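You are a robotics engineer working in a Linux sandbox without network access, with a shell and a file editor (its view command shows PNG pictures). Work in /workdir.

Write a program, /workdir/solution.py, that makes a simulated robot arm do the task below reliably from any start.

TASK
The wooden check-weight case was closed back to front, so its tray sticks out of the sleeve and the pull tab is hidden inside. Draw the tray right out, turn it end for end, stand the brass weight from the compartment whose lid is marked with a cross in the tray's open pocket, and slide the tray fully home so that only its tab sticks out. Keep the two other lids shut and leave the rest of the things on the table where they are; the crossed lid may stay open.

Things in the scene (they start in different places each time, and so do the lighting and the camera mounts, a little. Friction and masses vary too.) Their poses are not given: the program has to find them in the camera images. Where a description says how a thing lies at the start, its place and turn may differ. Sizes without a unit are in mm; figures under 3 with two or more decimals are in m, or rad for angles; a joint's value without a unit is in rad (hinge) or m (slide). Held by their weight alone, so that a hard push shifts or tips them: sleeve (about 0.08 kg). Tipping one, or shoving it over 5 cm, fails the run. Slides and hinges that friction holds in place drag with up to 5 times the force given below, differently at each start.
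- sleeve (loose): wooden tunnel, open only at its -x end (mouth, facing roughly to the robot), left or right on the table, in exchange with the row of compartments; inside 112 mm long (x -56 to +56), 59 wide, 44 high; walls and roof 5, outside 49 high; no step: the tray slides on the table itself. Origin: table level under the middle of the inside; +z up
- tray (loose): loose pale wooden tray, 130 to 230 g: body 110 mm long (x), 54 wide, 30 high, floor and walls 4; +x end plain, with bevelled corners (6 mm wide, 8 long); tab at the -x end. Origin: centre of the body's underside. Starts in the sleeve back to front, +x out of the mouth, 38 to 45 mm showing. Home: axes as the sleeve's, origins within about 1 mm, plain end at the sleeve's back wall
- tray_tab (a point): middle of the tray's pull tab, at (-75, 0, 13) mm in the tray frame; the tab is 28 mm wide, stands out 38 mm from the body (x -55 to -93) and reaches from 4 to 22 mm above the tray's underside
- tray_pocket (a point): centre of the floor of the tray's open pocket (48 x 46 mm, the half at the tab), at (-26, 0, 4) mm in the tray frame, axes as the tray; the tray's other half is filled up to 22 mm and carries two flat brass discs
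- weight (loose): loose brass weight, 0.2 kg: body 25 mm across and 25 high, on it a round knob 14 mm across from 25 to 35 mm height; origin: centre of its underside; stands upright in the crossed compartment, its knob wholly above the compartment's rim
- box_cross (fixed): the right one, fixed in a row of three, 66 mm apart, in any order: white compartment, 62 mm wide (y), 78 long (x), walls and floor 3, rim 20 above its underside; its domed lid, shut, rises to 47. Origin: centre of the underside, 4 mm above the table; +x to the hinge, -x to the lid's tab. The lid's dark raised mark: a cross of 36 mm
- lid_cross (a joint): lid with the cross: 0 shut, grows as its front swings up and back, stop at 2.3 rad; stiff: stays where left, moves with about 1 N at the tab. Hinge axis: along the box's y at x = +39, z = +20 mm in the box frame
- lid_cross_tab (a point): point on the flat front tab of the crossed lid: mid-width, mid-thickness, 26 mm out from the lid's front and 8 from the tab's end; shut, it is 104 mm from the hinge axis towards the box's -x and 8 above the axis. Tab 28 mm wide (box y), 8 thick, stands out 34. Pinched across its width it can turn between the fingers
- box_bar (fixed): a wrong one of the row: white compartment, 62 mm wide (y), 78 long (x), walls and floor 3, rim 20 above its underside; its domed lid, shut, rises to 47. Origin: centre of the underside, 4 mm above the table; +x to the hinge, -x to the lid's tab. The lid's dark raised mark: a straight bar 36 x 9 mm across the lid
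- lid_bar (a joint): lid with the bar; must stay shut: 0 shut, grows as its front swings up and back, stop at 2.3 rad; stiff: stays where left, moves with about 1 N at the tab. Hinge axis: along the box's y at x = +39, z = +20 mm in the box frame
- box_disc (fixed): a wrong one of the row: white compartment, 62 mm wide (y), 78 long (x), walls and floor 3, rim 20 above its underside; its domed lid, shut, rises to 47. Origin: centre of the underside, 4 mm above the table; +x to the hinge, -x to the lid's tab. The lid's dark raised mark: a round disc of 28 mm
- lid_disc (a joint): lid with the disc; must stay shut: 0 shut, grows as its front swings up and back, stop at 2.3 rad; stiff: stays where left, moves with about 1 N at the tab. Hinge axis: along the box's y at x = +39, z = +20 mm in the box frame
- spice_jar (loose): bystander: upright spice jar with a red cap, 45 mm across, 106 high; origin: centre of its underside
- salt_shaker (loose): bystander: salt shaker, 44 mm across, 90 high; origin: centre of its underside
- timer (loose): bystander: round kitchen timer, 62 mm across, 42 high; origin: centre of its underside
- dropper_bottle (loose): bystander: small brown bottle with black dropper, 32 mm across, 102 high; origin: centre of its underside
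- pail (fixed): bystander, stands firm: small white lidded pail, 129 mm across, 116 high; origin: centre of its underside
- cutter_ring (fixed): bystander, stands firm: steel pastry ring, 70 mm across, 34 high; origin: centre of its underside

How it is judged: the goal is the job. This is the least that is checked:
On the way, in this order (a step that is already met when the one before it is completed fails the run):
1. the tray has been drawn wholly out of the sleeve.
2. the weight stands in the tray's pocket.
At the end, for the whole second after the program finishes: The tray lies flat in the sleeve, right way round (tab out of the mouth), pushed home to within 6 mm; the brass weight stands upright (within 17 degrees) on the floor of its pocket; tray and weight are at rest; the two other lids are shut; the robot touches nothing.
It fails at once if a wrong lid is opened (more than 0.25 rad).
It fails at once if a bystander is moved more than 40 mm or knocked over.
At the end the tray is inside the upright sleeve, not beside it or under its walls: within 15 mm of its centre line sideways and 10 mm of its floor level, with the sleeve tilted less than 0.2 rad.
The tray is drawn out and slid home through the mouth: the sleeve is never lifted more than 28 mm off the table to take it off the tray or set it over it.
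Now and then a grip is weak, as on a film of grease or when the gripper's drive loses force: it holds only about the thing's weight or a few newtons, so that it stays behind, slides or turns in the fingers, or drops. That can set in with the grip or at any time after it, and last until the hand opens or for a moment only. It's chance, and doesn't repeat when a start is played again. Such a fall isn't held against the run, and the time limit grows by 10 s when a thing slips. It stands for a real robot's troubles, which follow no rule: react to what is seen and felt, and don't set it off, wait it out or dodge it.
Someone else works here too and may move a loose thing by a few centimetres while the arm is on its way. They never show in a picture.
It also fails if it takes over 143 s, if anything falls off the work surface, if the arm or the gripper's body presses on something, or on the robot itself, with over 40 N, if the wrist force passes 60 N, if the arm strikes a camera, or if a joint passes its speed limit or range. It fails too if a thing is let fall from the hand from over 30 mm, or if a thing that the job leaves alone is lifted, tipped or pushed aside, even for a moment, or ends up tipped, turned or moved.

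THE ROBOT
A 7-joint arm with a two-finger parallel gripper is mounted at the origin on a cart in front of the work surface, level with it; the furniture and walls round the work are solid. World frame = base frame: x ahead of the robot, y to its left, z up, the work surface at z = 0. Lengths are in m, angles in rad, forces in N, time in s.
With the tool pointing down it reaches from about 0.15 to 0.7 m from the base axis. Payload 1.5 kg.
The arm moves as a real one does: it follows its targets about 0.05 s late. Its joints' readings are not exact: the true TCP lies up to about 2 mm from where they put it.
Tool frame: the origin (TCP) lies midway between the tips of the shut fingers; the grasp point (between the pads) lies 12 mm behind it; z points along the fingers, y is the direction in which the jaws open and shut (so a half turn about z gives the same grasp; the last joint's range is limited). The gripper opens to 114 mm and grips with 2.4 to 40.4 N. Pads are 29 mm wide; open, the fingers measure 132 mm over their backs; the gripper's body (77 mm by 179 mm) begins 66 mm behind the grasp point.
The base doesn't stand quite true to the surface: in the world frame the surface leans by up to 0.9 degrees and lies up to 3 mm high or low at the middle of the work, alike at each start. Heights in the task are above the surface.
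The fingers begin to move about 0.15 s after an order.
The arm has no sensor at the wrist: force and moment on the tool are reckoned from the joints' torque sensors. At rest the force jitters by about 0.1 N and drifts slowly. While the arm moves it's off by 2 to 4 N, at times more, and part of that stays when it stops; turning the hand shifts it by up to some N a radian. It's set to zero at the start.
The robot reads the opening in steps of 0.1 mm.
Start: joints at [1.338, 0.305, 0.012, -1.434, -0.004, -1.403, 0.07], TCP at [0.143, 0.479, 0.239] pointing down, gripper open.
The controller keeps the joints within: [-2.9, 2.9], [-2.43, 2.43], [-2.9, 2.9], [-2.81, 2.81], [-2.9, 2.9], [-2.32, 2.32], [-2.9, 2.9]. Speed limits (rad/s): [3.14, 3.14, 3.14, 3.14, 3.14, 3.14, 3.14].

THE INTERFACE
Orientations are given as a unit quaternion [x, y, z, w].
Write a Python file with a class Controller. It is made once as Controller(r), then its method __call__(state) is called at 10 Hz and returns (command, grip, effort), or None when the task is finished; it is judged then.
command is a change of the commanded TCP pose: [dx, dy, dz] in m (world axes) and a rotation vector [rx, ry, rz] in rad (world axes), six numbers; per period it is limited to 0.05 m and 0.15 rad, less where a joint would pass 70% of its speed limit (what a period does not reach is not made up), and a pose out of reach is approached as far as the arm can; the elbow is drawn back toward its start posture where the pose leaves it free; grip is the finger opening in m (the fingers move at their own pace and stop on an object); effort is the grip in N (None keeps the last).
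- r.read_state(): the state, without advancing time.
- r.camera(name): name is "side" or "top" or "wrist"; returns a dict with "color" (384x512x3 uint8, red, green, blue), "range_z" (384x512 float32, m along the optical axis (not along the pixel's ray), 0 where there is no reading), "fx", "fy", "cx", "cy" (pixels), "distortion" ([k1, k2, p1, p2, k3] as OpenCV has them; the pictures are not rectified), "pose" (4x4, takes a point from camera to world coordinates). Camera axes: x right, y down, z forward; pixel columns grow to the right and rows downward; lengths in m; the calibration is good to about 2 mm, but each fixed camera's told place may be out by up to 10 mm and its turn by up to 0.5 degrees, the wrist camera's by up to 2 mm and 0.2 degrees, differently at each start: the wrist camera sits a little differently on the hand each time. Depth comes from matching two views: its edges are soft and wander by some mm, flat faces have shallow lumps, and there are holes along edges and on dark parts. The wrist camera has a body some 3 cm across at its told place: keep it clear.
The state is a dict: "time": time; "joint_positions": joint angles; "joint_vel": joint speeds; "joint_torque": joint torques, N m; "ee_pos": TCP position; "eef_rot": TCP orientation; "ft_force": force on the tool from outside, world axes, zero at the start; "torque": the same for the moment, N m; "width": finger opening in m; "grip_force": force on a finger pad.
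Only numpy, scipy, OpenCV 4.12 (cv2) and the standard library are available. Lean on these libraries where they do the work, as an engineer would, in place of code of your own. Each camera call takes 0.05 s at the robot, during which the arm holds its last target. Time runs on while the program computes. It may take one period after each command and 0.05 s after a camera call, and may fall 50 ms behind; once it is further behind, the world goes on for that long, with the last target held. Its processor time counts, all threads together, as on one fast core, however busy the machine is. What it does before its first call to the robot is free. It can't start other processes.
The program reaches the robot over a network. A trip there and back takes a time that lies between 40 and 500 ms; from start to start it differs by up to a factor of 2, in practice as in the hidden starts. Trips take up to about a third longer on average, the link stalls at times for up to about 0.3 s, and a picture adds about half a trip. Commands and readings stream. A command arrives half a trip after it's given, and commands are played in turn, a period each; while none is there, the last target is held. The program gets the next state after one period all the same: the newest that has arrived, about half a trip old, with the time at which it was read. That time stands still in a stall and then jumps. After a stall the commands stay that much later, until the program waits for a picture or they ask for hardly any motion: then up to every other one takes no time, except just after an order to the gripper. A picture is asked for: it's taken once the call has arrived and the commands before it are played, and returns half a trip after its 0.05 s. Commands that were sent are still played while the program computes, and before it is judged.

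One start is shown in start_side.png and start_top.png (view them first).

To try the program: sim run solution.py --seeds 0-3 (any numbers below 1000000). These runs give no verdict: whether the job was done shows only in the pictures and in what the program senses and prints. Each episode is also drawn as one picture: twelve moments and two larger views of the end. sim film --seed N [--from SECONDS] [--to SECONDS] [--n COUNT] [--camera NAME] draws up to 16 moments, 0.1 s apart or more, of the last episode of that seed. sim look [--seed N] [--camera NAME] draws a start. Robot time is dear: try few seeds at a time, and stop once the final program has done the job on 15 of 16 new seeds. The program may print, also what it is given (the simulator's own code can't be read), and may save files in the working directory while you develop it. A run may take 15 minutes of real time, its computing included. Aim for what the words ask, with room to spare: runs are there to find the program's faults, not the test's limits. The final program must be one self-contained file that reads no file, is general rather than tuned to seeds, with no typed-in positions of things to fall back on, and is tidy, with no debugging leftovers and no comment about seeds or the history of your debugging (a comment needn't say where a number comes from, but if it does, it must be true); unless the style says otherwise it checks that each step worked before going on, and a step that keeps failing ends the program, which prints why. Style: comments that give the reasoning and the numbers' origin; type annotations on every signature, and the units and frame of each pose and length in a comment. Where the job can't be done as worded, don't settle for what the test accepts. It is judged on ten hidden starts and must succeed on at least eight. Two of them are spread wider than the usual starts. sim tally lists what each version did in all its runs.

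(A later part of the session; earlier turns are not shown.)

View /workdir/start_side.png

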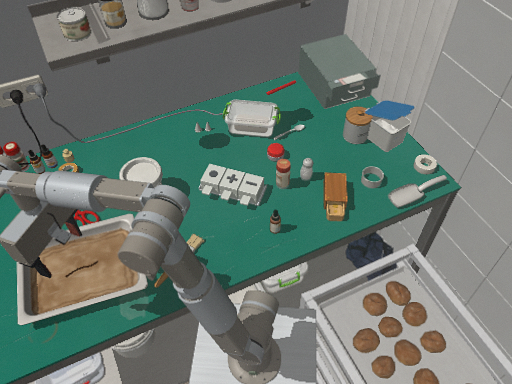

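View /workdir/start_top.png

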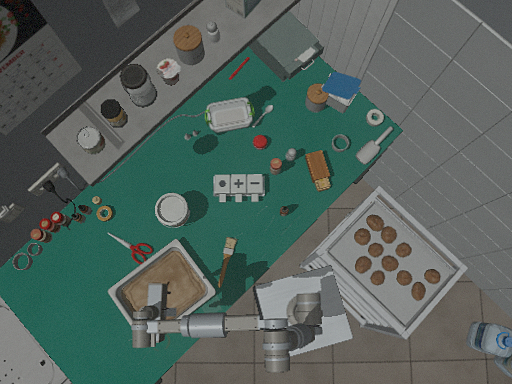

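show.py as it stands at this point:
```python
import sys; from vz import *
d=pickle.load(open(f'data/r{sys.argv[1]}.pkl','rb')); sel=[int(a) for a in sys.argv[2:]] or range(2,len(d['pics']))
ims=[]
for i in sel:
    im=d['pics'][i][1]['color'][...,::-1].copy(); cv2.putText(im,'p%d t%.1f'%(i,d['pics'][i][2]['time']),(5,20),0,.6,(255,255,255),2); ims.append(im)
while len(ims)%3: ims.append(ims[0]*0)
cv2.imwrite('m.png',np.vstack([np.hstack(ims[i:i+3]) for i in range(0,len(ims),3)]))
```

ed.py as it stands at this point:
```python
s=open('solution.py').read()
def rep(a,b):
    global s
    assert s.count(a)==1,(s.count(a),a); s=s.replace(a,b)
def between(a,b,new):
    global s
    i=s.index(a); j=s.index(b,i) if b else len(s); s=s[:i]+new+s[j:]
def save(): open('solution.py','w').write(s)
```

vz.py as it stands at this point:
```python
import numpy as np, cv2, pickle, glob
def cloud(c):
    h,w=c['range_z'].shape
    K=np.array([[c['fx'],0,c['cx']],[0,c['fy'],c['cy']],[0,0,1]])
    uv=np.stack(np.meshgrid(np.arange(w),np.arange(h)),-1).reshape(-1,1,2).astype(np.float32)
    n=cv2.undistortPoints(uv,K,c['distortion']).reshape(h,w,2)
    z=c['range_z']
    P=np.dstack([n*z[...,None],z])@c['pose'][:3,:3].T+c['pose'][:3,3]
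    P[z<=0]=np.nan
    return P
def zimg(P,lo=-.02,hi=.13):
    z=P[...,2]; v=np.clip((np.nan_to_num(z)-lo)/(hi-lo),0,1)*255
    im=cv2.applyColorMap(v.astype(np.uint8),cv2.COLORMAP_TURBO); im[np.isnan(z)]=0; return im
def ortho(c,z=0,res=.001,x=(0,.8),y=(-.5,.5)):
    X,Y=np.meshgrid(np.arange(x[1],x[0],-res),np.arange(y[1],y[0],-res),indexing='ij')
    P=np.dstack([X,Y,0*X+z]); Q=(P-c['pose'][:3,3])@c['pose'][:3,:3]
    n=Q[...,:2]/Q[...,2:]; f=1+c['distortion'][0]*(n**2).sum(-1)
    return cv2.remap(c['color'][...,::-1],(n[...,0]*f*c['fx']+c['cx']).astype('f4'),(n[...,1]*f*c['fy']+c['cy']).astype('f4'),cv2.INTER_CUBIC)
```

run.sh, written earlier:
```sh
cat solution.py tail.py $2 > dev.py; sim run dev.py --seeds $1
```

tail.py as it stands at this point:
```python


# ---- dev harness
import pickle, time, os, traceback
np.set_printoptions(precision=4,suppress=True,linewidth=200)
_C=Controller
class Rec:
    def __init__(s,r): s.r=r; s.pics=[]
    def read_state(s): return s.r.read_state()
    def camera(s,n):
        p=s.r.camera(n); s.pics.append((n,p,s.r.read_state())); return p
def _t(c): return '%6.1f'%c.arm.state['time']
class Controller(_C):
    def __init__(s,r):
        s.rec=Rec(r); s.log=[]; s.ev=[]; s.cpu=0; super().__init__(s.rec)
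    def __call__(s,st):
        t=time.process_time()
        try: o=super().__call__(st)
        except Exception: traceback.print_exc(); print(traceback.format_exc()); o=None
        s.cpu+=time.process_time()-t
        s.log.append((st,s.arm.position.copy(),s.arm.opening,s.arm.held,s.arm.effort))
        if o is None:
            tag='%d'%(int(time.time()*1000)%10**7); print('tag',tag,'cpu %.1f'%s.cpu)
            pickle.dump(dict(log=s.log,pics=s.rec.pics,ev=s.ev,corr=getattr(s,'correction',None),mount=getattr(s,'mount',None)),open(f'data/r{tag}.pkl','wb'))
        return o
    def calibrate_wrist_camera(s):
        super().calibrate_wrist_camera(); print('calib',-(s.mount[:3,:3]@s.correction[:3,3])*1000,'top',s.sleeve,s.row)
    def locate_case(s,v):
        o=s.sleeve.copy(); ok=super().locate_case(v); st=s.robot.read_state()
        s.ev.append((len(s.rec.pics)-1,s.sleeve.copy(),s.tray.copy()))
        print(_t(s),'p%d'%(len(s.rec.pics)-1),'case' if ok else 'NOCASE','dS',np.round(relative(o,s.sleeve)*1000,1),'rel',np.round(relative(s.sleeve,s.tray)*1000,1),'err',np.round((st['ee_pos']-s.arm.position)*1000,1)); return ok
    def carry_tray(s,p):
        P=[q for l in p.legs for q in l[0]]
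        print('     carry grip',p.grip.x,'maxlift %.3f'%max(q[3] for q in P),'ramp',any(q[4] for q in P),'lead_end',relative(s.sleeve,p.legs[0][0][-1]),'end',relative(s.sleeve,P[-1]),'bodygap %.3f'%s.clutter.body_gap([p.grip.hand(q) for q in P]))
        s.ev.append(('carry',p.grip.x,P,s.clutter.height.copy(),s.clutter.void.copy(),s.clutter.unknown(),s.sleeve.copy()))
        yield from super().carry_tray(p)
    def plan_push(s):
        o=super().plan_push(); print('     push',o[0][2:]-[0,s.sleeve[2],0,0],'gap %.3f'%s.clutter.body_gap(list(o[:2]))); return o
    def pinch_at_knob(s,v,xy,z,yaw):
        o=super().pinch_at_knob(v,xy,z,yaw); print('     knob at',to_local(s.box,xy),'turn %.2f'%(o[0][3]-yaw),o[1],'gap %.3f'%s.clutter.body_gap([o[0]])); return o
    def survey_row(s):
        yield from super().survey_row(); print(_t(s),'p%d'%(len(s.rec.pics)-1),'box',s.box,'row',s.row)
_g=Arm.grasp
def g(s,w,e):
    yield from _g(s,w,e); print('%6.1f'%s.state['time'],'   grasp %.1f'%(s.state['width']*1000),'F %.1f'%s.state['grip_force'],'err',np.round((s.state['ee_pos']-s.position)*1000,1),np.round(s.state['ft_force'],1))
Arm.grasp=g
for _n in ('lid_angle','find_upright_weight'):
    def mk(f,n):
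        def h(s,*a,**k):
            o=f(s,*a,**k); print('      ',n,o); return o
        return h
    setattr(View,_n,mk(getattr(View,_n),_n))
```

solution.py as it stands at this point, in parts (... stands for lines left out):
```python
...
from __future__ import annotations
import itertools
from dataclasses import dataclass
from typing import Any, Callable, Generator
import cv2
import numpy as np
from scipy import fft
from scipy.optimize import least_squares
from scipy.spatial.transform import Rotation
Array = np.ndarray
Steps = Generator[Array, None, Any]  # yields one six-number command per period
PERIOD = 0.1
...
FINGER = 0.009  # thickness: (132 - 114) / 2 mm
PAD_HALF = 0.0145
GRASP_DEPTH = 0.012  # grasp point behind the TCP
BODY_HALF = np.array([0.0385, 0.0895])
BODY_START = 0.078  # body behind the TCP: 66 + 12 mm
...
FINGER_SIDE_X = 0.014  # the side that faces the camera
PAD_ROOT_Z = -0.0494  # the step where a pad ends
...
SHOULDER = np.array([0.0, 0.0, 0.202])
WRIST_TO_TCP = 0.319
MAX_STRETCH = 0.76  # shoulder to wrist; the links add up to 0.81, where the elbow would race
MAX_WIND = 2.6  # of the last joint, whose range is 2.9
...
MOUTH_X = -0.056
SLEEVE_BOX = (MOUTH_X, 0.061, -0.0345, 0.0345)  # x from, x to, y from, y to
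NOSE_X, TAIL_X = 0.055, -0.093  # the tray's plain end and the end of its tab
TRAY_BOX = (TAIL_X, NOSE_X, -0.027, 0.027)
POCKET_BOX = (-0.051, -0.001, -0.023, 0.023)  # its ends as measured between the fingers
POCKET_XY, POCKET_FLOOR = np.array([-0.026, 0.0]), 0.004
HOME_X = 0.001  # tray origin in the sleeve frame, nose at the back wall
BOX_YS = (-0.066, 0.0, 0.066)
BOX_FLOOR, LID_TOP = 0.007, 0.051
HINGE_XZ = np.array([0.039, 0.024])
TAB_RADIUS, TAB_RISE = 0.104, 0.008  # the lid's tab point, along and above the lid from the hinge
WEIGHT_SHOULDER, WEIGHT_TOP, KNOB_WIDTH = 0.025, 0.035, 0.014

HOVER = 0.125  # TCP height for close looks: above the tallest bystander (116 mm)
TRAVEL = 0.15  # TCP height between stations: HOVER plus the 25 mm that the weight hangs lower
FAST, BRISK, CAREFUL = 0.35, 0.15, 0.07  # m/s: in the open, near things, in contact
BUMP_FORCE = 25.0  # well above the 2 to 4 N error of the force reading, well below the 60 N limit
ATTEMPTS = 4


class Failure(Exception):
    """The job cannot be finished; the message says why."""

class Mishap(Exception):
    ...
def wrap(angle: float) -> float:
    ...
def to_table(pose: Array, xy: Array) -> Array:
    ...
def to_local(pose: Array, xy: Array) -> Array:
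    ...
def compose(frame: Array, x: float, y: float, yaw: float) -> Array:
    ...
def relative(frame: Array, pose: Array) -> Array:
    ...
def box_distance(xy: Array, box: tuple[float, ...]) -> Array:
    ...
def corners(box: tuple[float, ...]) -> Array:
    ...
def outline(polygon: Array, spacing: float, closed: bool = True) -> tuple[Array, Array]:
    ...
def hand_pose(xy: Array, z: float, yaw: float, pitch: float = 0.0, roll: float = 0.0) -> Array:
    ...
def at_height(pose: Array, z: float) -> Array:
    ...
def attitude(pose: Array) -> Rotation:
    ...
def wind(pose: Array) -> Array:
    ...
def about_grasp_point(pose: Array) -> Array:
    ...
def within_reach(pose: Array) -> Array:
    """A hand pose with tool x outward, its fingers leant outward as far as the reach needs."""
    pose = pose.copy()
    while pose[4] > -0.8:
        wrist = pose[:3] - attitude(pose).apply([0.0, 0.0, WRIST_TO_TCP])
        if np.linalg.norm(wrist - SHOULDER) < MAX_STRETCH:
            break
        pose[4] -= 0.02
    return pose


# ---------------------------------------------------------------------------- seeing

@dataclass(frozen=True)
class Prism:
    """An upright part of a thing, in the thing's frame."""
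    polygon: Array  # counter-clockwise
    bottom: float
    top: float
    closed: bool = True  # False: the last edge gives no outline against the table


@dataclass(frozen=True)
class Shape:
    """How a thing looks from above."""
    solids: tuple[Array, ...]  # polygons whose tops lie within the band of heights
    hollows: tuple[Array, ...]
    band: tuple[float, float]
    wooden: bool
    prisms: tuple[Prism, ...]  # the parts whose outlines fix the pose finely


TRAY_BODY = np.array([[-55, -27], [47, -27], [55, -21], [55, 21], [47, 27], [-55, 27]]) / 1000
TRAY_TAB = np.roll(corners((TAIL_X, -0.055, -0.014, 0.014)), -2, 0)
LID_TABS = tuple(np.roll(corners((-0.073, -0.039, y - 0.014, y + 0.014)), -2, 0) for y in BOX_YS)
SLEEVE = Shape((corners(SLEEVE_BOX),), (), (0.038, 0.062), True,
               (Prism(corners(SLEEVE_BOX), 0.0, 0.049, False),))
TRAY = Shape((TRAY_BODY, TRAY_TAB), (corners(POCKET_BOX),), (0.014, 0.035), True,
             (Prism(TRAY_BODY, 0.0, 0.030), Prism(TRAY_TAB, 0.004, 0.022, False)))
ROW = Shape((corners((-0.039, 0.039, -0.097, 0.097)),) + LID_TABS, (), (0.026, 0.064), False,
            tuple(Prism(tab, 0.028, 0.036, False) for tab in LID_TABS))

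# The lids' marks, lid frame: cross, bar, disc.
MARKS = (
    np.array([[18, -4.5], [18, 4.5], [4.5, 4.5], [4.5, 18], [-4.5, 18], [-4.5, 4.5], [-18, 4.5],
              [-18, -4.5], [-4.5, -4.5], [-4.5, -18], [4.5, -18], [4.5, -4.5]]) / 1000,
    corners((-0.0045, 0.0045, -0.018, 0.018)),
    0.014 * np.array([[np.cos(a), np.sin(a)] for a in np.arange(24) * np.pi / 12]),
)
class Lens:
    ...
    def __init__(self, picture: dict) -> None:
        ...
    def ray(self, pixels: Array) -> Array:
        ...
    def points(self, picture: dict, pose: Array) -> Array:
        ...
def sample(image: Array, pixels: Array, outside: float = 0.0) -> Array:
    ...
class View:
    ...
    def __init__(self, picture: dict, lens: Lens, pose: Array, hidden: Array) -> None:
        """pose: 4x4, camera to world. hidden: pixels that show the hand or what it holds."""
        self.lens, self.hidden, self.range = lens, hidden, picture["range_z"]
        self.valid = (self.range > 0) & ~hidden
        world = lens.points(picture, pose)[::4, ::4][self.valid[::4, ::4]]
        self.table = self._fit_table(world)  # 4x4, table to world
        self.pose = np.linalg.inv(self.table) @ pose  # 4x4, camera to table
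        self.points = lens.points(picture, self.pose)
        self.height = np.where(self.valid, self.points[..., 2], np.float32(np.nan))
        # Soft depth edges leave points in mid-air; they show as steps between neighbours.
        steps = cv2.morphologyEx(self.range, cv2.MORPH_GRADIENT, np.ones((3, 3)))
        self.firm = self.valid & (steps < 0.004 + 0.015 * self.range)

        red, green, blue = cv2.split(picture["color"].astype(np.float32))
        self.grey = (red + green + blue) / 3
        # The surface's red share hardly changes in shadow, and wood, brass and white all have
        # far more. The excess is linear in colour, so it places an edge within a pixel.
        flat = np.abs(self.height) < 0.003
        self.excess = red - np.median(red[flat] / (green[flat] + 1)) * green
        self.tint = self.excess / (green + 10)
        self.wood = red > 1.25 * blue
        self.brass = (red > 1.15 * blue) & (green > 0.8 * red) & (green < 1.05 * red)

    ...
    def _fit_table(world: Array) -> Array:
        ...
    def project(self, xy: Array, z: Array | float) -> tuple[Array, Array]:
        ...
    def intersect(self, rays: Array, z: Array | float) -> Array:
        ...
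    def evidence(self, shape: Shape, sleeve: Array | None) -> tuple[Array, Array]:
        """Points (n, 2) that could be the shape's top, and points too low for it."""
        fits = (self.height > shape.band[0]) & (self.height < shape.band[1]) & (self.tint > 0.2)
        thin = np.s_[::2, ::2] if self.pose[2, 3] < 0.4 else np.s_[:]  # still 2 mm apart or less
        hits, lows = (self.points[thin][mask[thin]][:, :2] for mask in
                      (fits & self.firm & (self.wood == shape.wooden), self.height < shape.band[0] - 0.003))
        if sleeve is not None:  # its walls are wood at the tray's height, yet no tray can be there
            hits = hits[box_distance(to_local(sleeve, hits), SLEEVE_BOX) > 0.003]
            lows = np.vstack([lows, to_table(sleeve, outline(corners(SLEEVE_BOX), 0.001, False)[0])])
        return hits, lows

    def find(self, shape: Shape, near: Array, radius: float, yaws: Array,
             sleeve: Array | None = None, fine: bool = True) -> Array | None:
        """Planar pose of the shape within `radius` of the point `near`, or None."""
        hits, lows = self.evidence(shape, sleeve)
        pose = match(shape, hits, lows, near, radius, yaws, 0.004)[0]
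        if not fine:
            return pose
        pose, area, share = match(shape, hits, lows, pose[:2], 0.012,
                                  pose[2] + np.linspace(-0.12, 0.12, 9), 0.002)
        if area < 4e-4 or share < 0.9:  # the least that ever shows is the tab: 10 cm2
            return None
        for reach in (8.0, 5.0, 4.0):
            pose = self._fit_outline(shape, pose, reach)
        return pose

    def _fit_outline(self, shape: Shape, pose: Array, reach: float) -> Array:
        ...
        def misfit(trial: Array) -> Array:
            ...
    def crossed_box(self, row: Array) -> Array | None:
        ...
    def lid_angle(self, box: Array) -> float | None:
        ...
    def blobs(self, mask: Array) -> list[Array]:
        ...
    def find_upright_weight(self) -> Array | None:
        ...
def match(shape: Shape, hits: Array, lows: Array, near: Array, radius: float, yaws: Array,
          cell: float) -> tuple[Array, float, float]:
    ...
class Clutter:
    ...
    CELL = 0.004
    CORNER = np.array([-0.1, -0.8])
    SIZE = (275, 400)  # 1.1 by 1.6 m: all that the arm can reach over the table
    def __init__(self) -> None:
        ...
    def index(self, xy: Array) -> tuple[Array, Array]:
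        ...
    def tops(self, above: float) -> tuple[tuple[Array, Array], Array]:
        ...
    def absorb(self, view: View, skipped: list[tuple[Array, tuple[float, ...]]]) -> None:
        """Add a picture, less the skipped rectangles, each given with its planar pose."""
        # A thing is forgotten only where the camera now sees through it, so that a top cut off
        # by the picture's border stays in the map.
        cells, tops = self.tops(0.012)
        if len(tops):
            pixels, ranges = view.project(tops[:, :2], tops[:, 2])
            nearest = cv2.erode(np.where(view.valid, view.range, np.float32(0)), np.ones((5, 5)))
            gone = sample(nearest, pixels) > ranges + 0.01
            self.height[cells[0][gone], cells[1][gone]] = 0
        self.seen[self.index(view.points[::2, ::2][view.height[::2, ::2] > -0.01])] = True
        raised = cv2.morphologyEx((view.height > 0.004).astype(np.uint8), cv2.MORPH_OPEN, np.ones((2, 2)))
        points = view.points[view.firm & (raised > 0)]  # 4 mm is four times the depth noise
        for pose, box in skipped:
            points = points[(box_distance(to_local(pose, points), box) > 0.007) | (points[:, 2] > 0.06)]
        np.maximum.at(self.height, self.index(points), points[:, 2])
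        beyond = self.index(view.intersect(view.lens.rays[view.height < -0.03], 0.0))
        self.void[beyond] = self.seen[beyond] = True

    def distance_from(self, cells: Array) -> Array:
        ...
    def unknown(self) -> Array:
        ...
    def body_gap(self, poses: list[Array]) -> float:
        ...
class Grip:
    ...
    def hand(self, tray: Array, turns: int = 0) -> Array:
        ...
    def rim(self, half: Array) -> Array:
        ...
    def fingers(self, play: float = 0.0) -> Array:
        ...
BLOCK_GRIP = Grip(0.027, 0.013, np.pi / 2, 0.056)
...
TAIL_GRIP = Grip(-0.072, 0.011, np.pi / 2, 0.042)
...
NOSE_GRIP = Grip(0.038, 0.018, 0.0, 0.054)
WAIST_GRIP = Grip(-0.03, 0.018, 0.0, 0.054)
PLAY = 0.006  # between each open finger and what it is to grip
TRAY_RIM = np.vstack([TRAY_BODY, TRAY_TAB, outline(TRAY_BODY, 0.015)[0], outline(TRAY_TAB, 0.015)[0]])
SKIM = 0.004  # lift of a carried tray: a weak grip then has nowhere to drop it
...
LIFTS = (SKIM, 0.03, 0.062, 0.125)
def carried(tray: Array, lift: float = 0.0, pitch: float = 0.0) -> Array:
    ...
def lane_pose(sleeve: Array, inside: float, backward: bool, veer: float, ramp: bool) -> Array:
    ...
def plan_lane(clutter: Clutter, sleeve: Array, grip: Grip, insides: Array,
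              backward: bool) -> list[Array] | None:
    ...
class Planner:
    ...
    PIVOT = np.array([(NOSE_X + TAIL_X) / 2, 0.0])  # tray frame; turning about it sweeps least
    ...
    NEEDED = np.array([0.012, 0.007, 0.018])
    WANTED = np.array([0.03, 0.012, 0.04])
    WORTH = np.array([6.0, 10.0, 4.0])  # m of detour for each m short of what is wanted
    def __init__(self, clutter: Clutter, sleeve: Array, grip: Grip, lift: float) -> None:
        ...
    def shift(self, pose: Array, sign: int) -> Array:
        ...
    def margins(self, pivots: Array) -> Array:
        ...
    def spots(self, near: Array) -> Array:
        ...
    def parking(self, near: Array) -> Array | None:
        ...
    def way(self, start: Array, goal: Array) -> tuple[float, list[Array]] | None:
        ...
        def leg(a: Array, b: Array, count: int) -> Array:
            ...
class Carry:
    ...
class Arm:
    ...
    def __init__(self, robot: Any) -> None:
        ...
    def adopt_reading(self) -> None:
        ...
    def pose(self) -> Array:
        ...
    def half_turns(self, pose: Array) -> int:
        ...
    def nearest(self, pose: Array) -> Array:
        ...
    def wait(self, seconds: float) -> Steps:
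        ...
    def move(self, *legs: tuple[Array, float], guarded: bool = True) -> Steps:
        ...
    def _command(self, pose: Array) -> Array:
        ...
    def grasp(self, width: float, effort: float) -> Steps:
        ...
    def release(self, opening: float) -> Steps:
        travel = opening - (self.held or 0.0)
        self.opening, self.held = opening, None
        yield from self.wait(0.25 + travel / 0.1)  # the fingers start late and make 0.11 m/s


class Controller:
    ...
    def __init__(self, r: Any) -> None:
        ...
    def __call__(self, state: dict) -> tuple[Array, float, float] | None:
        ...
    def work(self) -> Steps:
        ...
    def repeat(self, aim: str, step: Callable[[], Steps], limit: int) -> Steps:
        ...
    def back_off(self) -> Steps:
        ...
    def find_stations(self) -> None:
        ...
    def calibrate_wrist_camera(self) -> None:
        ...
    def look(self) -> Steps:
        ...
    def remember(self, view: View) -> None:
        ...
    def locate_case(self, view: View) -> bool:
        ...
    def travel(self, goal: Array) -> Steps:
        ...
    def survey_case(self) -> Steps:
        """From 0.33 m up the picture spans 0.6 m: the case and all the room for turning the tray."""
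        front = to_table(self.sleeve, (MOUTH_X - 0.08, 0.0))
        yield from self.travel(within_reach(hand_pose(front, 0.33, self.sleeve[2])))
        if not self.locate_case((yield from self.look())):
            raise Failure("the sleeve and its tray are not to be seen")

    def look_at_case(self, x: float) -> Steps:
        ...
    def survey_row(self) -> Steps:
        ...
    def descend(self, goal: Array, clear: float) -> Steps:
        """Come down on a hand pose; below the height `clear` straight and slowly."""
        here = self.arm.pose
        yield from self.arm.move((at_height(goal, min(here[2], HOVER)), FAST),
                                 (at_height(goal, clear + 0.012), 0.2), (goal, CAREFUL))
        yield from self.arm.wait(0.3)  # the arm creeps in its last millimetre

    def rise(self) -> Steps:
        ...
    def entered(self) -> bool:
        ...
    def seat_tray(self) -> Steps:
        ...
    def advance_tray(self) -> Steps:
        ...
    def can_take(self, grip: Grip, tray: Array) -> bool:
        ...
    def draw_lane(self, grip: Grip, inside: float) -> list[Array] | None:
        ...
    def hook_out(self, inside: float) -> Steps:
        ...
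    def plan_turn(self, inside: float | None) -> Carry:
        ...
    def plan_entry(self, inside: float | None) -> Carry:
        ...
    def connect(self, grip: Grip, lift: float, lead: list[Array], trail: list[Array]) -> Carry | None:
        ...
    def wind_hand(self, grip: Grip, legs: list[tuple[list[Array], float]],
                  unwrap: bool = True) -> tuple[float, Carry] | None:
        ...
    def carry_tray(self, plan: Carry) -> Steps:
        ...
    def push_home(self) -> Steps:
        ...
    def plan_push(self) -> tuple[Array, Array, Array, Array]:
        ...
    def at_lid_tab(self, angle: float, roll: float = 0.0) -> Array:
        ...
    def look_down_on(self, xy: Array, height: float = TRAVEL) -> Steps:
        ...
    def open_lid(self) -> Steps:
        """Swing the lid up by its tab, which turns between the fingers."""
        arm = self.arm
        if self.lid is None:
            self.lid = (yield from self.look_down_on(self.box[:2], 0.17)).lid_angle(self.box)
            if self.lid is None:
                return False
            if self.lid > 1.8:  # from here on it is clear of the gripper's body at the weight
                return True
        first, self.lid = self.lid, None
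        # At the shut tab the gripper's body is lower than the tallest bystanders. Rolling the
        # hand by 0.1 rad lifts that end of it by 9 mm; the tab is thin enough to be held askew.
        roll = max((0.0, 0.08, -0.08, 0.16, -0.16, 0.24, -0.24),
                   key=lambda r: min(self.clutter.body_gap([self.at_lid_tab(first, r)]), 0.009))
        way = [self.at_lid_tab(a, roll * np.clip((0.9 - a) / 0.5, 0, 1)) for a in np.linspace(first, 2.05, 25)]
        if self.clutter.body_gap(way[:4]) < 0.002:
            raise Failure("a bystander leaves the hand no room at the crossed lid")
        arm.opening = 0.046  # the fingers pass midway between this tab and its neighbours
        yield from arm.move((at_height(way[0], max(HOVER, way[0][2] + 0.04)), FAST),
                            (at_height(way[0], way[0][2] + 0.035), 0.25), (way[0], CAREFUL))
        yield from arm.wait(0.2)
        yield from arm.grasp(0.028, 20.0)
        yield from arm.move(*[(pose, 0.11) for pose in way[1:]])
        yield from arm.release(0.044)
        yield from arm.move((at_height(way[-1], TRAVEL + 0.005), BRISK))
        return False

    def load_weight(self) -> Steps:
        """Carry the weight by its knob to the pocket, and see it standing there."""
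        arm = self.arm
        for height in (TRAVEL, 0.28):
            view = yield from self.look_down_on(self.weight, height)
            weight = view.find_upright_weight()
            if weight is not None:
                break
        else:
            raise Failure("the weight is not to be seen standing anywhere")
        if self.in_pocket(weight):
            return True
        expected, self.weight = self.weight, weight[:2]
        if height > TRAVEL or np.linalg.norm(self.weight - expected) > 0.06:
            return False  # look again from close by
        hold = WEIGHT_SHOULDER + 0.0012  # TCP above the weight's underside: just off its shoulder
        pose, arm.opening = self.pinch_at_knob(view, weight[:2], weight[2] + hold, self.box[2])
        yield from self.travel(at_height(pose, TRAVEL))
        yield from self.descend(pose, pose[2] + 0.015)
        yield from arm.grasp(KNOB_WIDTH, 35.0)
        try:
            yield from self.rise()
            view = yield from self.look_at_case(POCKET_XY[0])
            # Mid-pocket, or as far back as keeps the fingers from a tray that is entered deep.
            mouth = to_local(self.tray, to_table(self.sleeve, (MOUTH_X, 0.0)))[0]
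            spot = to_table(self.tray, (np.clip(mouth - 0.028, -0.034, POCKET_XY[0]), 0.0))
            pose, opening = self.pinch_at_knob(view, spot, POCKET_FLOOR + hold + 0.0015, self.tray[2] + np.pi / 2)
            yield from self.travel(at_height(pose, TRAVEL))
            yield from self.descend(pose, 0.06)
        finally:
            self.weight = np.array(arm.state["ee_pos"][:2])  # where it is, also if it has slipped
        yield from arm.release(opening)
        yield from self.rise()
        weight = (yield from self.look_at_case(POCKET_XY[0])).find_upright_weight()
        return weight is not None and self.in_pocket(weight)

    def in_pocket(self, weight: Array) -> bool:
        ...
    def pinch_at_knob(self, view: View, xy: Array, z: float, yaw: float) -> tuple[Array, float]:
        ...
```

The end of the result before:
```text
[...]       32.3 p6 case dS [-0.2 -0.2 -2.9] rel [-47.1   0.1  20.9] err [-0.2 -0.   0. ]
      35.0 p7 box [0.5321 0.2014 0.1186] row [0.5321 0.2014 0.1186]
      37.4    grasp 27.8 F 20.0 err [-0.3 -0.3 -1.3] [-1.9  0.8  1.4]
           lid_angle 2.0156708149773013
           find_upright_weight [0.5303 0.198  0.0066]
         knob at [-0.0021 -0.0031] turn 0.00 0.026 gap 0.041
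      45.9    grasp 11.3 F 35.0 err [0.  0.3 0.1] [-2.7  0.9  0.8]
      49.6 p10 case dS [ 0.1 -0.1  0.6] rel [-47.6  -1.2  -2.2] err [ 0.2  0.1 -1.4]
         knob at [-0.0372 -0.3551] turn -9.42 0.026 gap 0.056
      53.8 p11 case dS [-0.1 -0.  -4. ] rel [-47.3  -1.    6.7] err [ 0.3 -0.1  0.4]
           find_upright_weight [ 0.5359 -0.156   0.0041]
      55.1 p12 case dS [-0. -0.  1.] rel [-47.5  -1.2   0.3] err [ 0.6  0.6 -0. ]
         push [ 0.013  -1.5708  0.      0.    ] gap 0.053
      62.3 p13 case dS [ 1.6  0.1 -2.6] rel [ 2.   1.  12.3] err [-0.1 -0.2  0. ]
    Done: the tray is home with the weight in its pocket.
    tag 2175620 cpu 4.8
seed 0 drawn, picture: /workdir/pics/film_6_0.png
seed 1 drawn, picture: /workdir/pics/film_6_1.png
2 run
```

```bash
cd /workdir; cat > maps.py <<'E'
import sys,pickle; from solution import *
ims=[]
for tag in sys.argv[1:]:
  for e in pickle.load(open(f'data/r{tag}.pkl','rb'))['ev']:
    if e[0]!='carry': continue
    _,gx,P,h,void,unk,s=e
    im=cv2.applyColorMap((np.sqrt(h/.12)*255).clip(0,255).astype('u1'),cv2.COLORMAP_TURBO); im[unk]=80; im[void]=160
    im=cv2.resize(im,None,fx=4,fy=4,interpolation=0)
    px=lambda xy:np.rint((xy-Clutter.CORNER)*1000)[:,::-1].astype('i4')
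    cv2.polylines(im,[px(to_table(s,corners(SLEEVE_BOX)))],1,(0,200,255))
    for p in P[::3]: cv2.polylines(im,[px(to_table(p,TRAY_BODY)),px(to_table(p,TRAY_TAB))],1,(130,130,130))
    for p,c in((P[0],(0,255,0)),(P[-1],(255,255,255))): cv2.polylines(im,[px(to_table(p,TRAY_BODY)),px(to_table(p,TRAY_TAB))],1,c)
    c=px(to_table(s,np.array([[-.12,0]])))[0]; im=np.ascontiguousarray(im[c[1]-240:c[1]+240,c[0]-240:c[0]+240][::-1,::-1]); cv2.putText(im,tag,(5,20),0,.6,(255,255,255)); ims.append(im)
while len(ims)%4: ims.append(ims[0]*0)
cv2.imwrite('m2.png',np.vstack([np.hstack(ims[i:i+4]) for i in range(0,len(ims),4)]))
E
python3 maps.py 2192857 2175620; python3 show.py 2175620 2 4 5 10 11 13
```

View /workdir/m2.png

View /workdir/m.png

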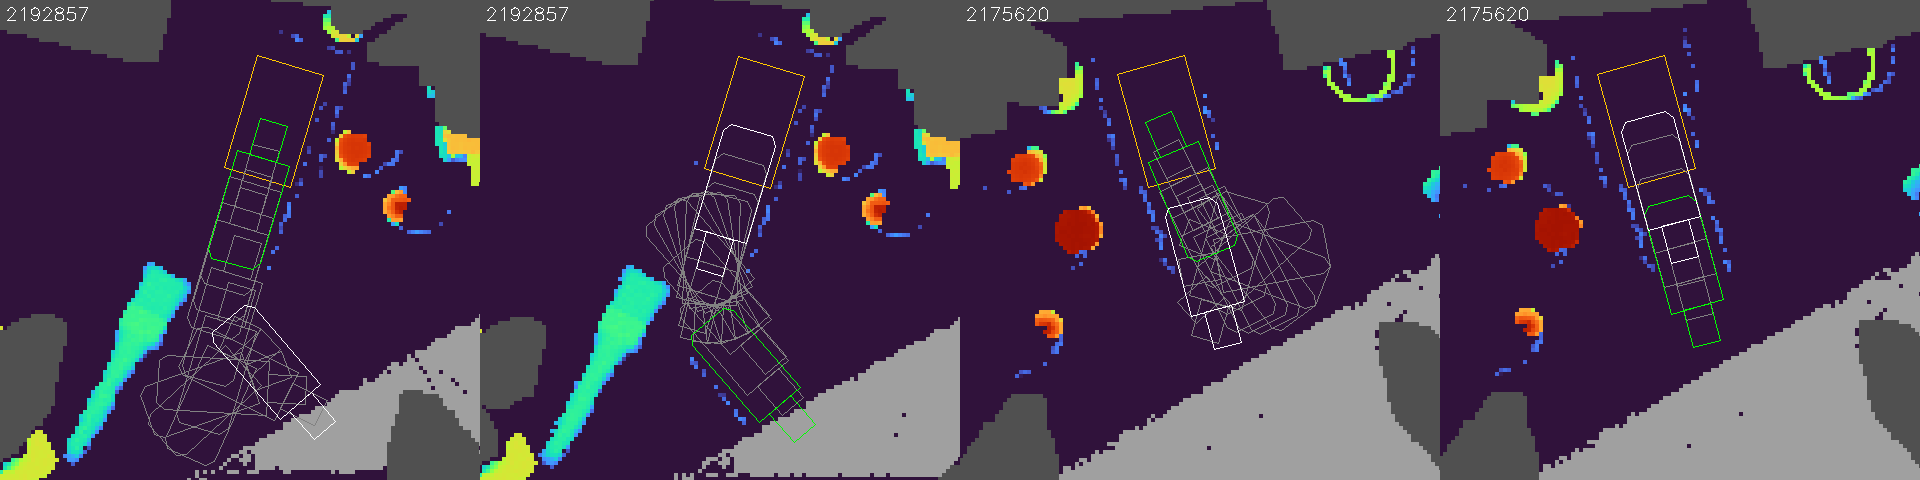

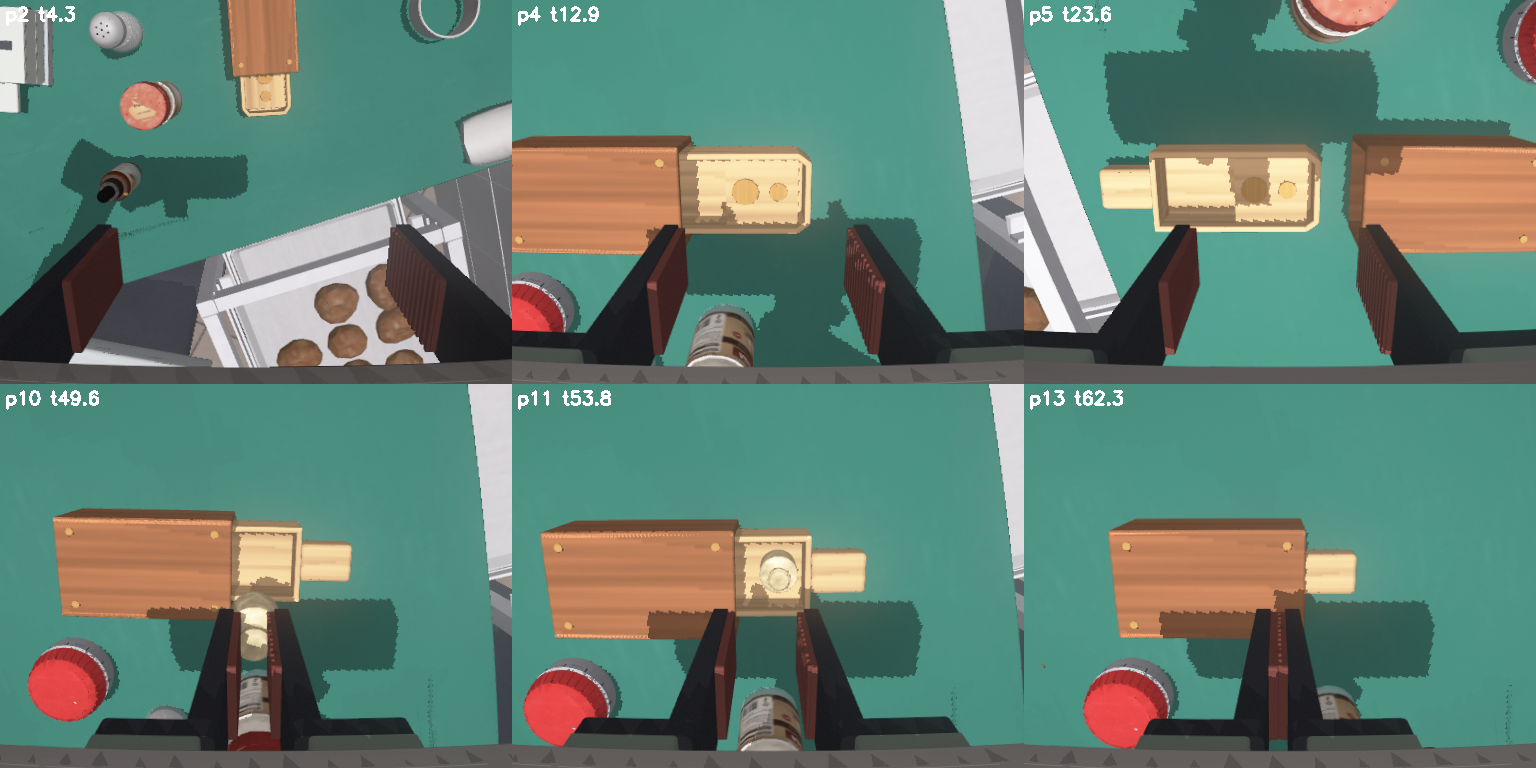

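```bash
cd /workdir; python3 - <<'E'
from ed import *
between("        cells, tops = self.tops(0.012)","        for pose, box in skipped",'''        cells, tops = self.tops(0.0)
        if len(tops):
            highest = cv2.dilate(np.nan_to_num(view.height, nan=1.0), np.ones((3, 3)))
            seen = sample(highest, view.project(tops[:, :2], tops[:, 2])[0], 1.0)
            gone = seen < np.maximum(0.5 * tops[:, 2], tops[:, 2] - 0.015)
            self.height[cells[0][gone], cells[1][gone]] = 0
        self.seen[self.index(view.points[::2, ::2][view.height[::2, ::2] > -0.01])] = True
        # 5 mm is five times the depth noise. A soft edge trails off into low points that lie
        # where nothing is, so points next to much higher ones are left out.
        level = np.nan_to_num(view.height)
        raised = (level > 0.005) & (level > 0.5 * cv2.dilate(level, np.ones((11, 11))))
        points = view.points[view.firm & (cv2.morphologyEx(raised.astype(np.uint8), cv2.MORPH_OPEN, np.ones((2, 2))) > 0)]
''')
rep("    wooden: bool\n","    warmth: tuple[float, float]  # range of red over blue: wood is warm, white is not\n")
rep("(0.038, 0.062), True,","(0.038, 0.062), (1.3, np.inf),")
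rep("(0.014, 0.035), True,","(0.018, 0.035), (1.1, np.inf),")
rep("(0.026, 0.064), False,","(0.026, 0.064), (0.0, 1.3),")
rep('''        self.wood = red > 1.25 * blue
        self.brass = (red > 1.15 * blue) & (green > 0.8 * red) & (green < 1.05 * red)
''','''        self.warmth = red / (blue + 1)
        self.brass = (self.warmth > 1.06) & (green > 0.75 * red) & (green < 1.08 * red)
''')
rep('''        fits = (self.height > shape.band[0]) & (self.height < shape.band[1]) & (self.tint > 0.2)
''','''        fits = ((self.height > shape.band[0]) & (self.height < shape.band[1]) & self.firm & (self.tint > 0.2)
                & (self.warmth > shape.warmth[0]) & (self.warmth < shape.warmth[1]))
''')
rep('''        hits, lows = (self.points[thin][mask[thin]][:, :2] for mask in
                      (fits & self.firm & (self.wood == shape.wooden), self.height < shape.band[0] - 0.003))
''','''        hits, lows = (self.points[thin][mask[thin]][:, :2] for mask in (fits, self.height < 0.7 * shape.band[0]))
''')
rep('''        for reach in (8.0, 5.0, 4.0):''','''        if np.linalg.norm(pose[:2] - near[:2]) < 0.003:  # no shift that the grid could tell
            pose[:2] = near[:2]
        for reach in (8.0, 5.0, 4.0):''')
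rep("(MOUTH_X - 0.08, 0.0))\n        yield from self.travel(within_reach(hand_pose(front, 0.33","(MOUTH_X - 0.01, 0.0))\n        yield from self.travel(within_reach(hand_pose(front, 0.33")
rep("WEIGHT_SHOULDER, WEIGHT_TOP, KNOB_WIDTH = 0.025, 0.035, 0.014","WEIGHT_SHOULDER, WEIGHT_TOP, KNOB_WIDTH = 0.025, 0.035, 0.014\nKNOB_GRIPPED = 0.012  # the opening read with the round knob sunk into the pads")
rep("arm.grasp(KNOB_WIDTH, 35.0)","arm.grasp(KNOB_GRIPPED, 30.0)")
rep("travel = opening - (self.held or 0.0)","travel = opening - self.state[\"width\"]")
save()
E
python3 -c "
from vz import *
np.set_printoptions(precision=1,suppress=True,linewidth=200)
from solution import *
for tag in ('2175620','2192857'):
  d=pickle.load(open(f'data/r{tag}.pkl','rb')); s=d['ev'][1][1]
  print([to_local(s,to_table(e[2],(.055,0)))*1000 for e in d['ev'][1:3]])
  for st,p,o,h,e in d['log']:
    if o==.02 and st['ee_pos'][2]<.04: print(round(st['time'],2),to_local(s,st['ee_pos'])*1000,round(st['ee_pos'][2]*1000,1),round(st['width']*1000,1),st['ft_force'])
  L=d['log']; F=np.array([np.linalg.norm(l[0]['ft_force']) for l in L]); print([(round(L[i][0]['time'],1),round(F[i])) for i in np.nonzero(F>9.5)[0]])
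"
```

```text
[array([-100.1,    1.2]), array([-136.6,   -0.1])]
9.3 [-96.6   1.7] 31.1 25.9 [-3.4  5.1 -0.2]
9.39 [-96.8   1.4] 26.7 20.9 [-3.9  3.8 -0.7]
9.46 [-96.8   1.2] 25.0 20.2 [-2.8  3.5  0.3]
9.59 [-96.9   0.9] 23.7 20.0 [-3.   4.7  1. ]
9.69 [-97.1   0.9] 22.9 20.0 [-2.3  4.7  1.4]
9.79 [-97.4   1. ] 22.0 20.0 [-4.9  3.7  1. ]
9.88 [-99.    1.2] 21.7 20.0 [-4.8  4.1 -0.8]
9.99 [-102.6    0.9] 22.5 20.0 [-3.3  3.5 -1.4]
10.09 [-107.1    0.6] 23.3 20.0 [-2.1  4.  -0.8]
10.19 [-112.3    0.6] 23.8 20.0 [-1.   4.8 -0.2]
10.29 [-117.3    0.5] 24.1 20.0 [-2.3  4.5 -0.6]
10.39 [-122.3    0.3] 24.3 20.0 [-2.6  3.9 -0.2]
10.48 [-126.9    0.2] 24.3 20.0 [-1.8  5.3  1.3]
10.59 [-132.3    0.1] 24.3 20.0 [-2.2  3.6 -0.4]
10.68 [-135.9   -0. ] 24.3 20.0 [-2.7  3.6 -0.7]
10.79 [-140.3   -0.3] 24.3 20.0 [-2.   3.9  0.6]
10.89 [-141.9   -0.3] 24.3 20.0 [-1.1  4.7 -0.2]
10.99 [-142.2   -0.3] 24.3 20.0 [-2.1  4.6 -0.8]
11.09 [-142.2   -0.2] 24.2 20.0 [-2.4  4.8 -0.9]
11.19 [-141.7    0.1] 24.0 20.0 [-2.5  4.   0.1]
11.27 [-141.4    0.4] 23.9 20.0 [-3.2  2.9 -0.8]
11.39 [-141.     1.1] 24.0 20.0 [-2.2  3.7  0.2]
11.49 [-140.4    0.9] 27.1 20.0 [-2.3  3.2 -1.1]
[(38.6, 10), (38.7, 10), (38.8, 14), (38.9, 14), (39.0, 12), (39.1, 12), (39.2, 11)]
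[array([-93.9,  -0.3]), array([-145.9,    2.6])]
8.17 [-90.7   0.2] 36.3 34.4 [-1.1  0.2 -0.3]
8.27 [-90.8   0. ] 30.0 23.6 [-1.4  0.6 -0.3]
8.37 [-90.7  -0. ] 26.2 20.4 [-0.3 -0.4 -0.4]
8.45 [-90.7  -0.1] 24.7 20.1 [-0.9  0.8  0. ]
8.57 [-90.7  -0.2] 24.7 20.0 [-0.3  0.8  0. ]
8.67 [-90.7  -0.1] 24.7 20.0 [-0.8  0.5 -0.3]
8.77 [-91.   -0.3] 24.5 20.0 [ 0.2  0.2 -0.6]
8.87 [-93.4  -1.5] 23.1 20.0 [-0.1  1.1 -0.5]
8.96 [-96.9  -2.3] 22.6 20.0 [-1.  -1.1 -0.5]
9.06 [-102.2   -1.1] 23.2 20.0 [-1.5  0.2 -1.1]
9.16 [-107.3   -0.7] 23.8 20.0 [ 0.5  1.1 -0.7]
9.27 [-112.6   -0.4] 24.4 20.0 [-0.4  1.1  0.9]
9.35 [-116.7   -0.3] 24.6 20.0 [ 1.8  0.7 -1.8]
9.45 [-121.6   -0.2] 24.8 20.0 [-0.4  0.2 -0.8]
9.56 [-126.9   -0.1] 24.9 20.0 [-0.9 -0.2 -1. ]
9.67 [-132.2   -0.1] 25.0 20.0 [-0.8 -1.5  0.2]
9.76 [-136.7   -0.1] 25.0 20.0 [ 0.1 -0.1 -0.9]
9.87 [-142.1   -0.1] 25.0 20.0 [-0.4  0.5 -1.1]
9.95 [-146.    -0.1] 25.0 20.0 [-0.4 -0.7 -0.4]
10.07 [-149.7    0.6] 25.0 20.0 [ 0.1  0.7 -0.5]
10.17 [-151.     0.9] 25.0 20.0 [ 1.1  1.4 -0.4]
10.27 [-150.7    0.5] 25.1 20.0 [ 0.3 -0.2 -0.9]
10.36 [-150.6    0.3] 25.1 20.0 [-0.1 -0.4  0.1]
10.46 [-150.2   -0.2] 25.1 20.0 [ 0.1  1.3 -1.1]
10.56 [-149.4   -0.8] 25.6 20.0 [-1.   1.1 -0.3]
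10.67 [-147.6   -0.5] 26.7 20.0 [ 0.8 -0.1 -0.1]
10.77 [-148.3   -1.7] 32.1 20.0 [-1.1  0.8 -2.1]
[(42.0, 10), (42.1, 10), (42.3, 10), (42.4, 10), (42.5, 10), (42.6, 13), (42.7, 14), (42.8, 16), (42.9, 19), (43.0, 18), (43.1, 16), (43.2, 14), (43.3, 13), (43.4, 12)]
```

```bash
cd /workdir; python3 - <<'E'
from ed import *
rep('''(at_height(goal, clear + 0.012), 0.2), (goal, CAREFUL))
        yield from self.arm.wait(0.3)  # the arm creeps in its last millimetre
''','''(at_height(goal, clear + 0.012), 0.16),
                                 (at_height(goal, goal[2] + 0.008), CAREFUL), (goal, 0.02))
        yield from self.arm.wait(0.4)  # the arm overshoots by a millimetre or two and comes back
''')
rep("arm.grasp(0.028, 20.0)","arm.grasp(0.028, 15.0)  # firm enough for a 5 N lid, loose enough to let it turn")
rep("BUMP_FORCE = 25.0  # well above the 2 to 4 N error of the force reading, well below the 60 N limit","BUMP_FORCE = 30.0  # half the wrist's limit; opening the lid reads up to 20 N")
save()
E
for s in 8 23 48; do sh run.sh $s; done
```

```text
seed 8: ran (73.28 s, 0.85 s of it while the program computed)
  peaks (forces smoothed over 0.04 s; joint_speed as a share of its limit): {'wrist_N': 11.82, 'joint_speed': 0.44}
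  printed:
    calib [-0.8118 -0.9406  0.0182] top [0.504 0.252 0.4  ] [ 0.54 -0.2   0.  ]
       4.9 p2 case dS [   2.6    2.5 -229.4] rel [ -42.    -0.5 3129.2] err [0. 0. 0.]
       7.0 p3 case dS [ 0.3  0.3 -3.5] rel [ -41.7   -0.5 3132.5] err [-0.7 -0.5 -0.6]
         carry grip 0.038 maxlift 0.030 ramp True lead_end [-0.163  -0.     -3.1416] end [-0.1076 -0.0962  1.    ] bodygap 0.069
      11.5    grasp 53.8 F 35.0 err [-0.8 -0.4 -1.5] [-0.3  4.6 -3.2]
      20.9 p4 case dS [-1.3 -0.5 12.1] rel [-108.6  -95.7  988.2] err [0.2 0.1 1.3]
         carry grip -0.03 maxlift 0.030 ramp True lead_end [-0.1086 -0.0957  0.9882] end [-0.048 -0.     0.   ] bodygap 0.018
      25.2    grasp 53.8 F 35.0 err [-0.3 -0.1 -0.2] [ 0.5  1.4 -0.2]
      33.8 p5 case dS [ 0.5 -0.1 -7.3] rel [-47.5  -0.8  -2.7] err [-0.7  1.4  0. ]
      36.4 p6 box [ 0.5438 -0.2581  0.0409] row [ 0.5411 -0.1922  0.0409]
      38.9    grasp 27.9 F 15.0 err [-0.6 -0.1 -1.7] [-1.   4.1 -1.7]
           lid_angle 2.036708843048753
           find_upright_weight [ 0.541  -0.2597  0.0066]
         knob at [-0.0029 -0.0015] turn 0.00 0.026 gap 0.043
      48.1    grasp 11.4 F 30.0 err [ 0.  -0.1 -0. ] [-0.3  5.4  0.8]
      52.6 p9 case dS [-0.8 -0.1  1.1] rel [-47.4  -0.7  -2.8] err [-0.  -0.3  0. ]
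         knob at [-0.0992  0.5028] turn -3.14 0.026 gap 0.095
      57.1 p10 case dS [ 0.1  0.1 -1.9] rel [-47.2  -1.1  -4.2] err [ 0.2 -0.9 -0. ]
           find_upright_weight [0.4234 0.2404 0.004 ]
      58.5 p11 case dS [-0.  -0.1  0.8] rel [-47.3  -0.5  14.3] err [-0.2 -0.   0. ]
         push [ 0.0255 -1.5708  0.      0.    ] gap 0.093
      65.1 p12 case dS [ 0.1  0.2 -0.7] rel [-12.9   1.4  19. ] err [-0.6  0.2  0. ]
         push [ 0.013  -1.5708  0.      0.    ] gap 0.102
      71.7 p13 case dS [ 1.1  0.4 -5.5] rel [ 2.3 -0.2  3.8] err [-0.5  1.5 -0.1]
    Done: the tray is home with the weight in its pocket.
    tag 2596106 cpu 5.7
seed 8 drawn, picture: /workdir/pics/film_7_8.png
1 run
seed 23: ran (70.87 s, 0.54 s of it while the program computed)
  peaks (forces smoothed over 0.04 s; joint_speed as a share of its limit): {'wrist_N': 12.37, 'joint_speed': 0.54}
  printed:
    calib [-0.791  -0.026  -1.0554] top [ 0.62   0.088 -0.4  ] [ 0.552 -0.14   0.   ]
       5.6 p2 case dS [ -1.9   8.5 168. ] rel [ -42.    -0.1 3124. ] err [0. 0. 0.]
       8.2 p3 case dS [0.5 0.6 1.8] rel [ -41.6   -0.2 3122.2] err [-0.3  0.1 -1.3]
      14.2 p4 case dS [ 0.  -0.4 -3.5] rel [ -90.4    2.7 3131.3] err [0.9 0.9 0.3]
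         carry grip 0.027 maxlift 0.004 ramp False lead_end [-0.163   0.     -3.1416] end [-0.137 -0.     0.   ] bodygap 0.032
      19.9    grasp 55.8 F 35.0 err [-0.1 -0.  -0.1] [-0.2  0.6 -1.1]
      28.0 p5 case dS [-0.   0.   0.2] rel [-137.5   -0.2   -2.7] err [0.1 0.  0. ]
         carry grip -0.072 maxlift 0.004 ramp False lead_end [-0.061 -0.     0.   ] end [-0.061 -0.     0.   ] bodygap 0.031
      31.4    grasp 41.8 F 35.0 err [-0.1 -0.1 -1. ] [-6.5 -0.6  2.2]
      36.6 p6 case dS [0.1 0.2 3.4] rel [-60.7   1.4   2.1] err [-0.6  1.3  0. ]
      39.5 p7 box [ 0.552  -0.0634 -0.0401] row [ 0.5494 -0.1294 -0.0401]
      42.3    grasp 28.0 F 15.0 err [-1.4 -0.2 -0.8] [-3.  -2.1 -0.8]
           lid_angle 2.021909266841148
           find_upright_weight [ 0.5534 -0.0666  0.0065]
         knob at [ 0.0015 -0.0031] turn 0.00 0.026 gap 0.030
      51.7    grasp 11.5 F 30.0 err [-0.2  0.1 -0.1] [-3.2 -3.2  0.2]
      54.8 p10 case dS [ 0.1 -0.6  0.5] rel [-61.    1.3  -0. ] err [ 0.2 -1.9  0.1]
         knob at [-0.0214  0.18  ] turn 0.00 0.026 gap 0.035
      59.5 p11 case dS [-0.  -0.   3.4] rel [-60.8   1.9   1.4] err [ 0.1  0.1 -0.1]
           find_upright_weight [0.537  0.1175 0.0039]
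      61.0 p12 case dS [ 0.   0.1 -1.2] rel [-60.9   1.3 -13.8] err [-0.1  0.3  0.8]
         push [ 0.013   1.5708 -0.      0.    ] gap 0.030
      69.3 p13 case dS [ 1.1 -0.1  4.1] rel [ 2.5 -0.7  1.8] err [ 0.1  1.3 -0. ]
    Done: the tray is home with the weight in its pocket.
    tag 2904978 cpu 4.6
seed 23 drawn, picture: /workdir/pics/film_8_23.png
1 run
seed 48: ran (59.47 s, 0.64 s of it while the program computed)
  peaks (forces smoothed over 0.04 s; joint_speed as a share of its limit): {'wrist_N': 12.04, 'joint_speed': 0.5}
  printed:
    calib [ 1.1347 -1.4508  1.283 ] top [0.668 0.06  0.2  ] [ 0.532 -0.208 -0.2  ]
       5.0 p2 case dS [ -3.4  16.6 -83.1] rel [ -44.5   -0.8 3138.5] err [0. 0. 0.]
       7.4 p3 case dS [-1.  -0.1 -4.2] rel [  -44.2    -0.8 -3138.6] err [-0.5 -0.2 -0.6]
         carry grip 0.038 maxlift 0.030 ramp True lead_end [-0.1582  0.0316  2.8416] end [-0.0971  0.0861  1.    ] bodygap 0.009
      11.7    grasp 53.8 F 35.0 err [-2.  -0.1 -1.6] [-1.8 -1.  -1.9]
      20.5 p4 case dS [-0.  -0.9 -5.9] rel [ -98.2   84.8 1005.4] err [-0.8  1.3  0.9]
         carry grip -0.03 maxlift 0.030 ramp True lead_end [-0.0982  0.0848  1.0054] end [-0.061  0.     0.   ] bodygap 0.009
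      24.7    grasp 53.8 F 35.0 err [-0.   0.  -0.1] [-2.3 -0.6 -0.6]
      32.7 p5 case dS [-0.1  1.2 -6.5] rel [-58.9  -2.1  12.8] err [ 0.9  0.2 -0.5]
      35.0 p6 box [ 0.538  -0.1304 -0.1627] row [ 0.5273 -0.1955 -0.1627]
      37.4    grasp 27.9 F 15.0 err [-0.4 -0.4 -0.4] [-1.6 -0.8  1.8]
           lid_angle 2.0156282035639674
           find_upright_weight [ 0.5393 -0.1357  0.0067]
         knob at [ 0.0021 -0.005 ] turn 0.00 0.026 gap 0.029
      46.0    grasp 11.6 F 30.0 err [0.2 0.1 0. ] [-1.5  0.2  1.2]
      49.0 p9 case dS [ 0.  -0.3 -3.1] rel [-59.3  -2.4   4.5] err [ 0.4  2.2 -0.2]
         knob at [0.0056 0.1985] turn -1.18 0.026 gap 0.018
      56.8 p10 case dS [-0.1  1.   1.8] rel [-59.   -2.1  15.1] err [0. 0. 0.]
           find_upright_weight [0.5736 0.0647 0.0042]
      58.0 p11 case dS [ 0.   0.1 -0.6] rel [-59.2  -2.3  10.6] err [-1.  -0.5 -1.1]
    Stopped: there is no room for the hand to push the tray home.
    tag 3190988 cpu 4.8
seed 48 drawn, picture: /workdir/pics/film_9_48.png
1 run
```

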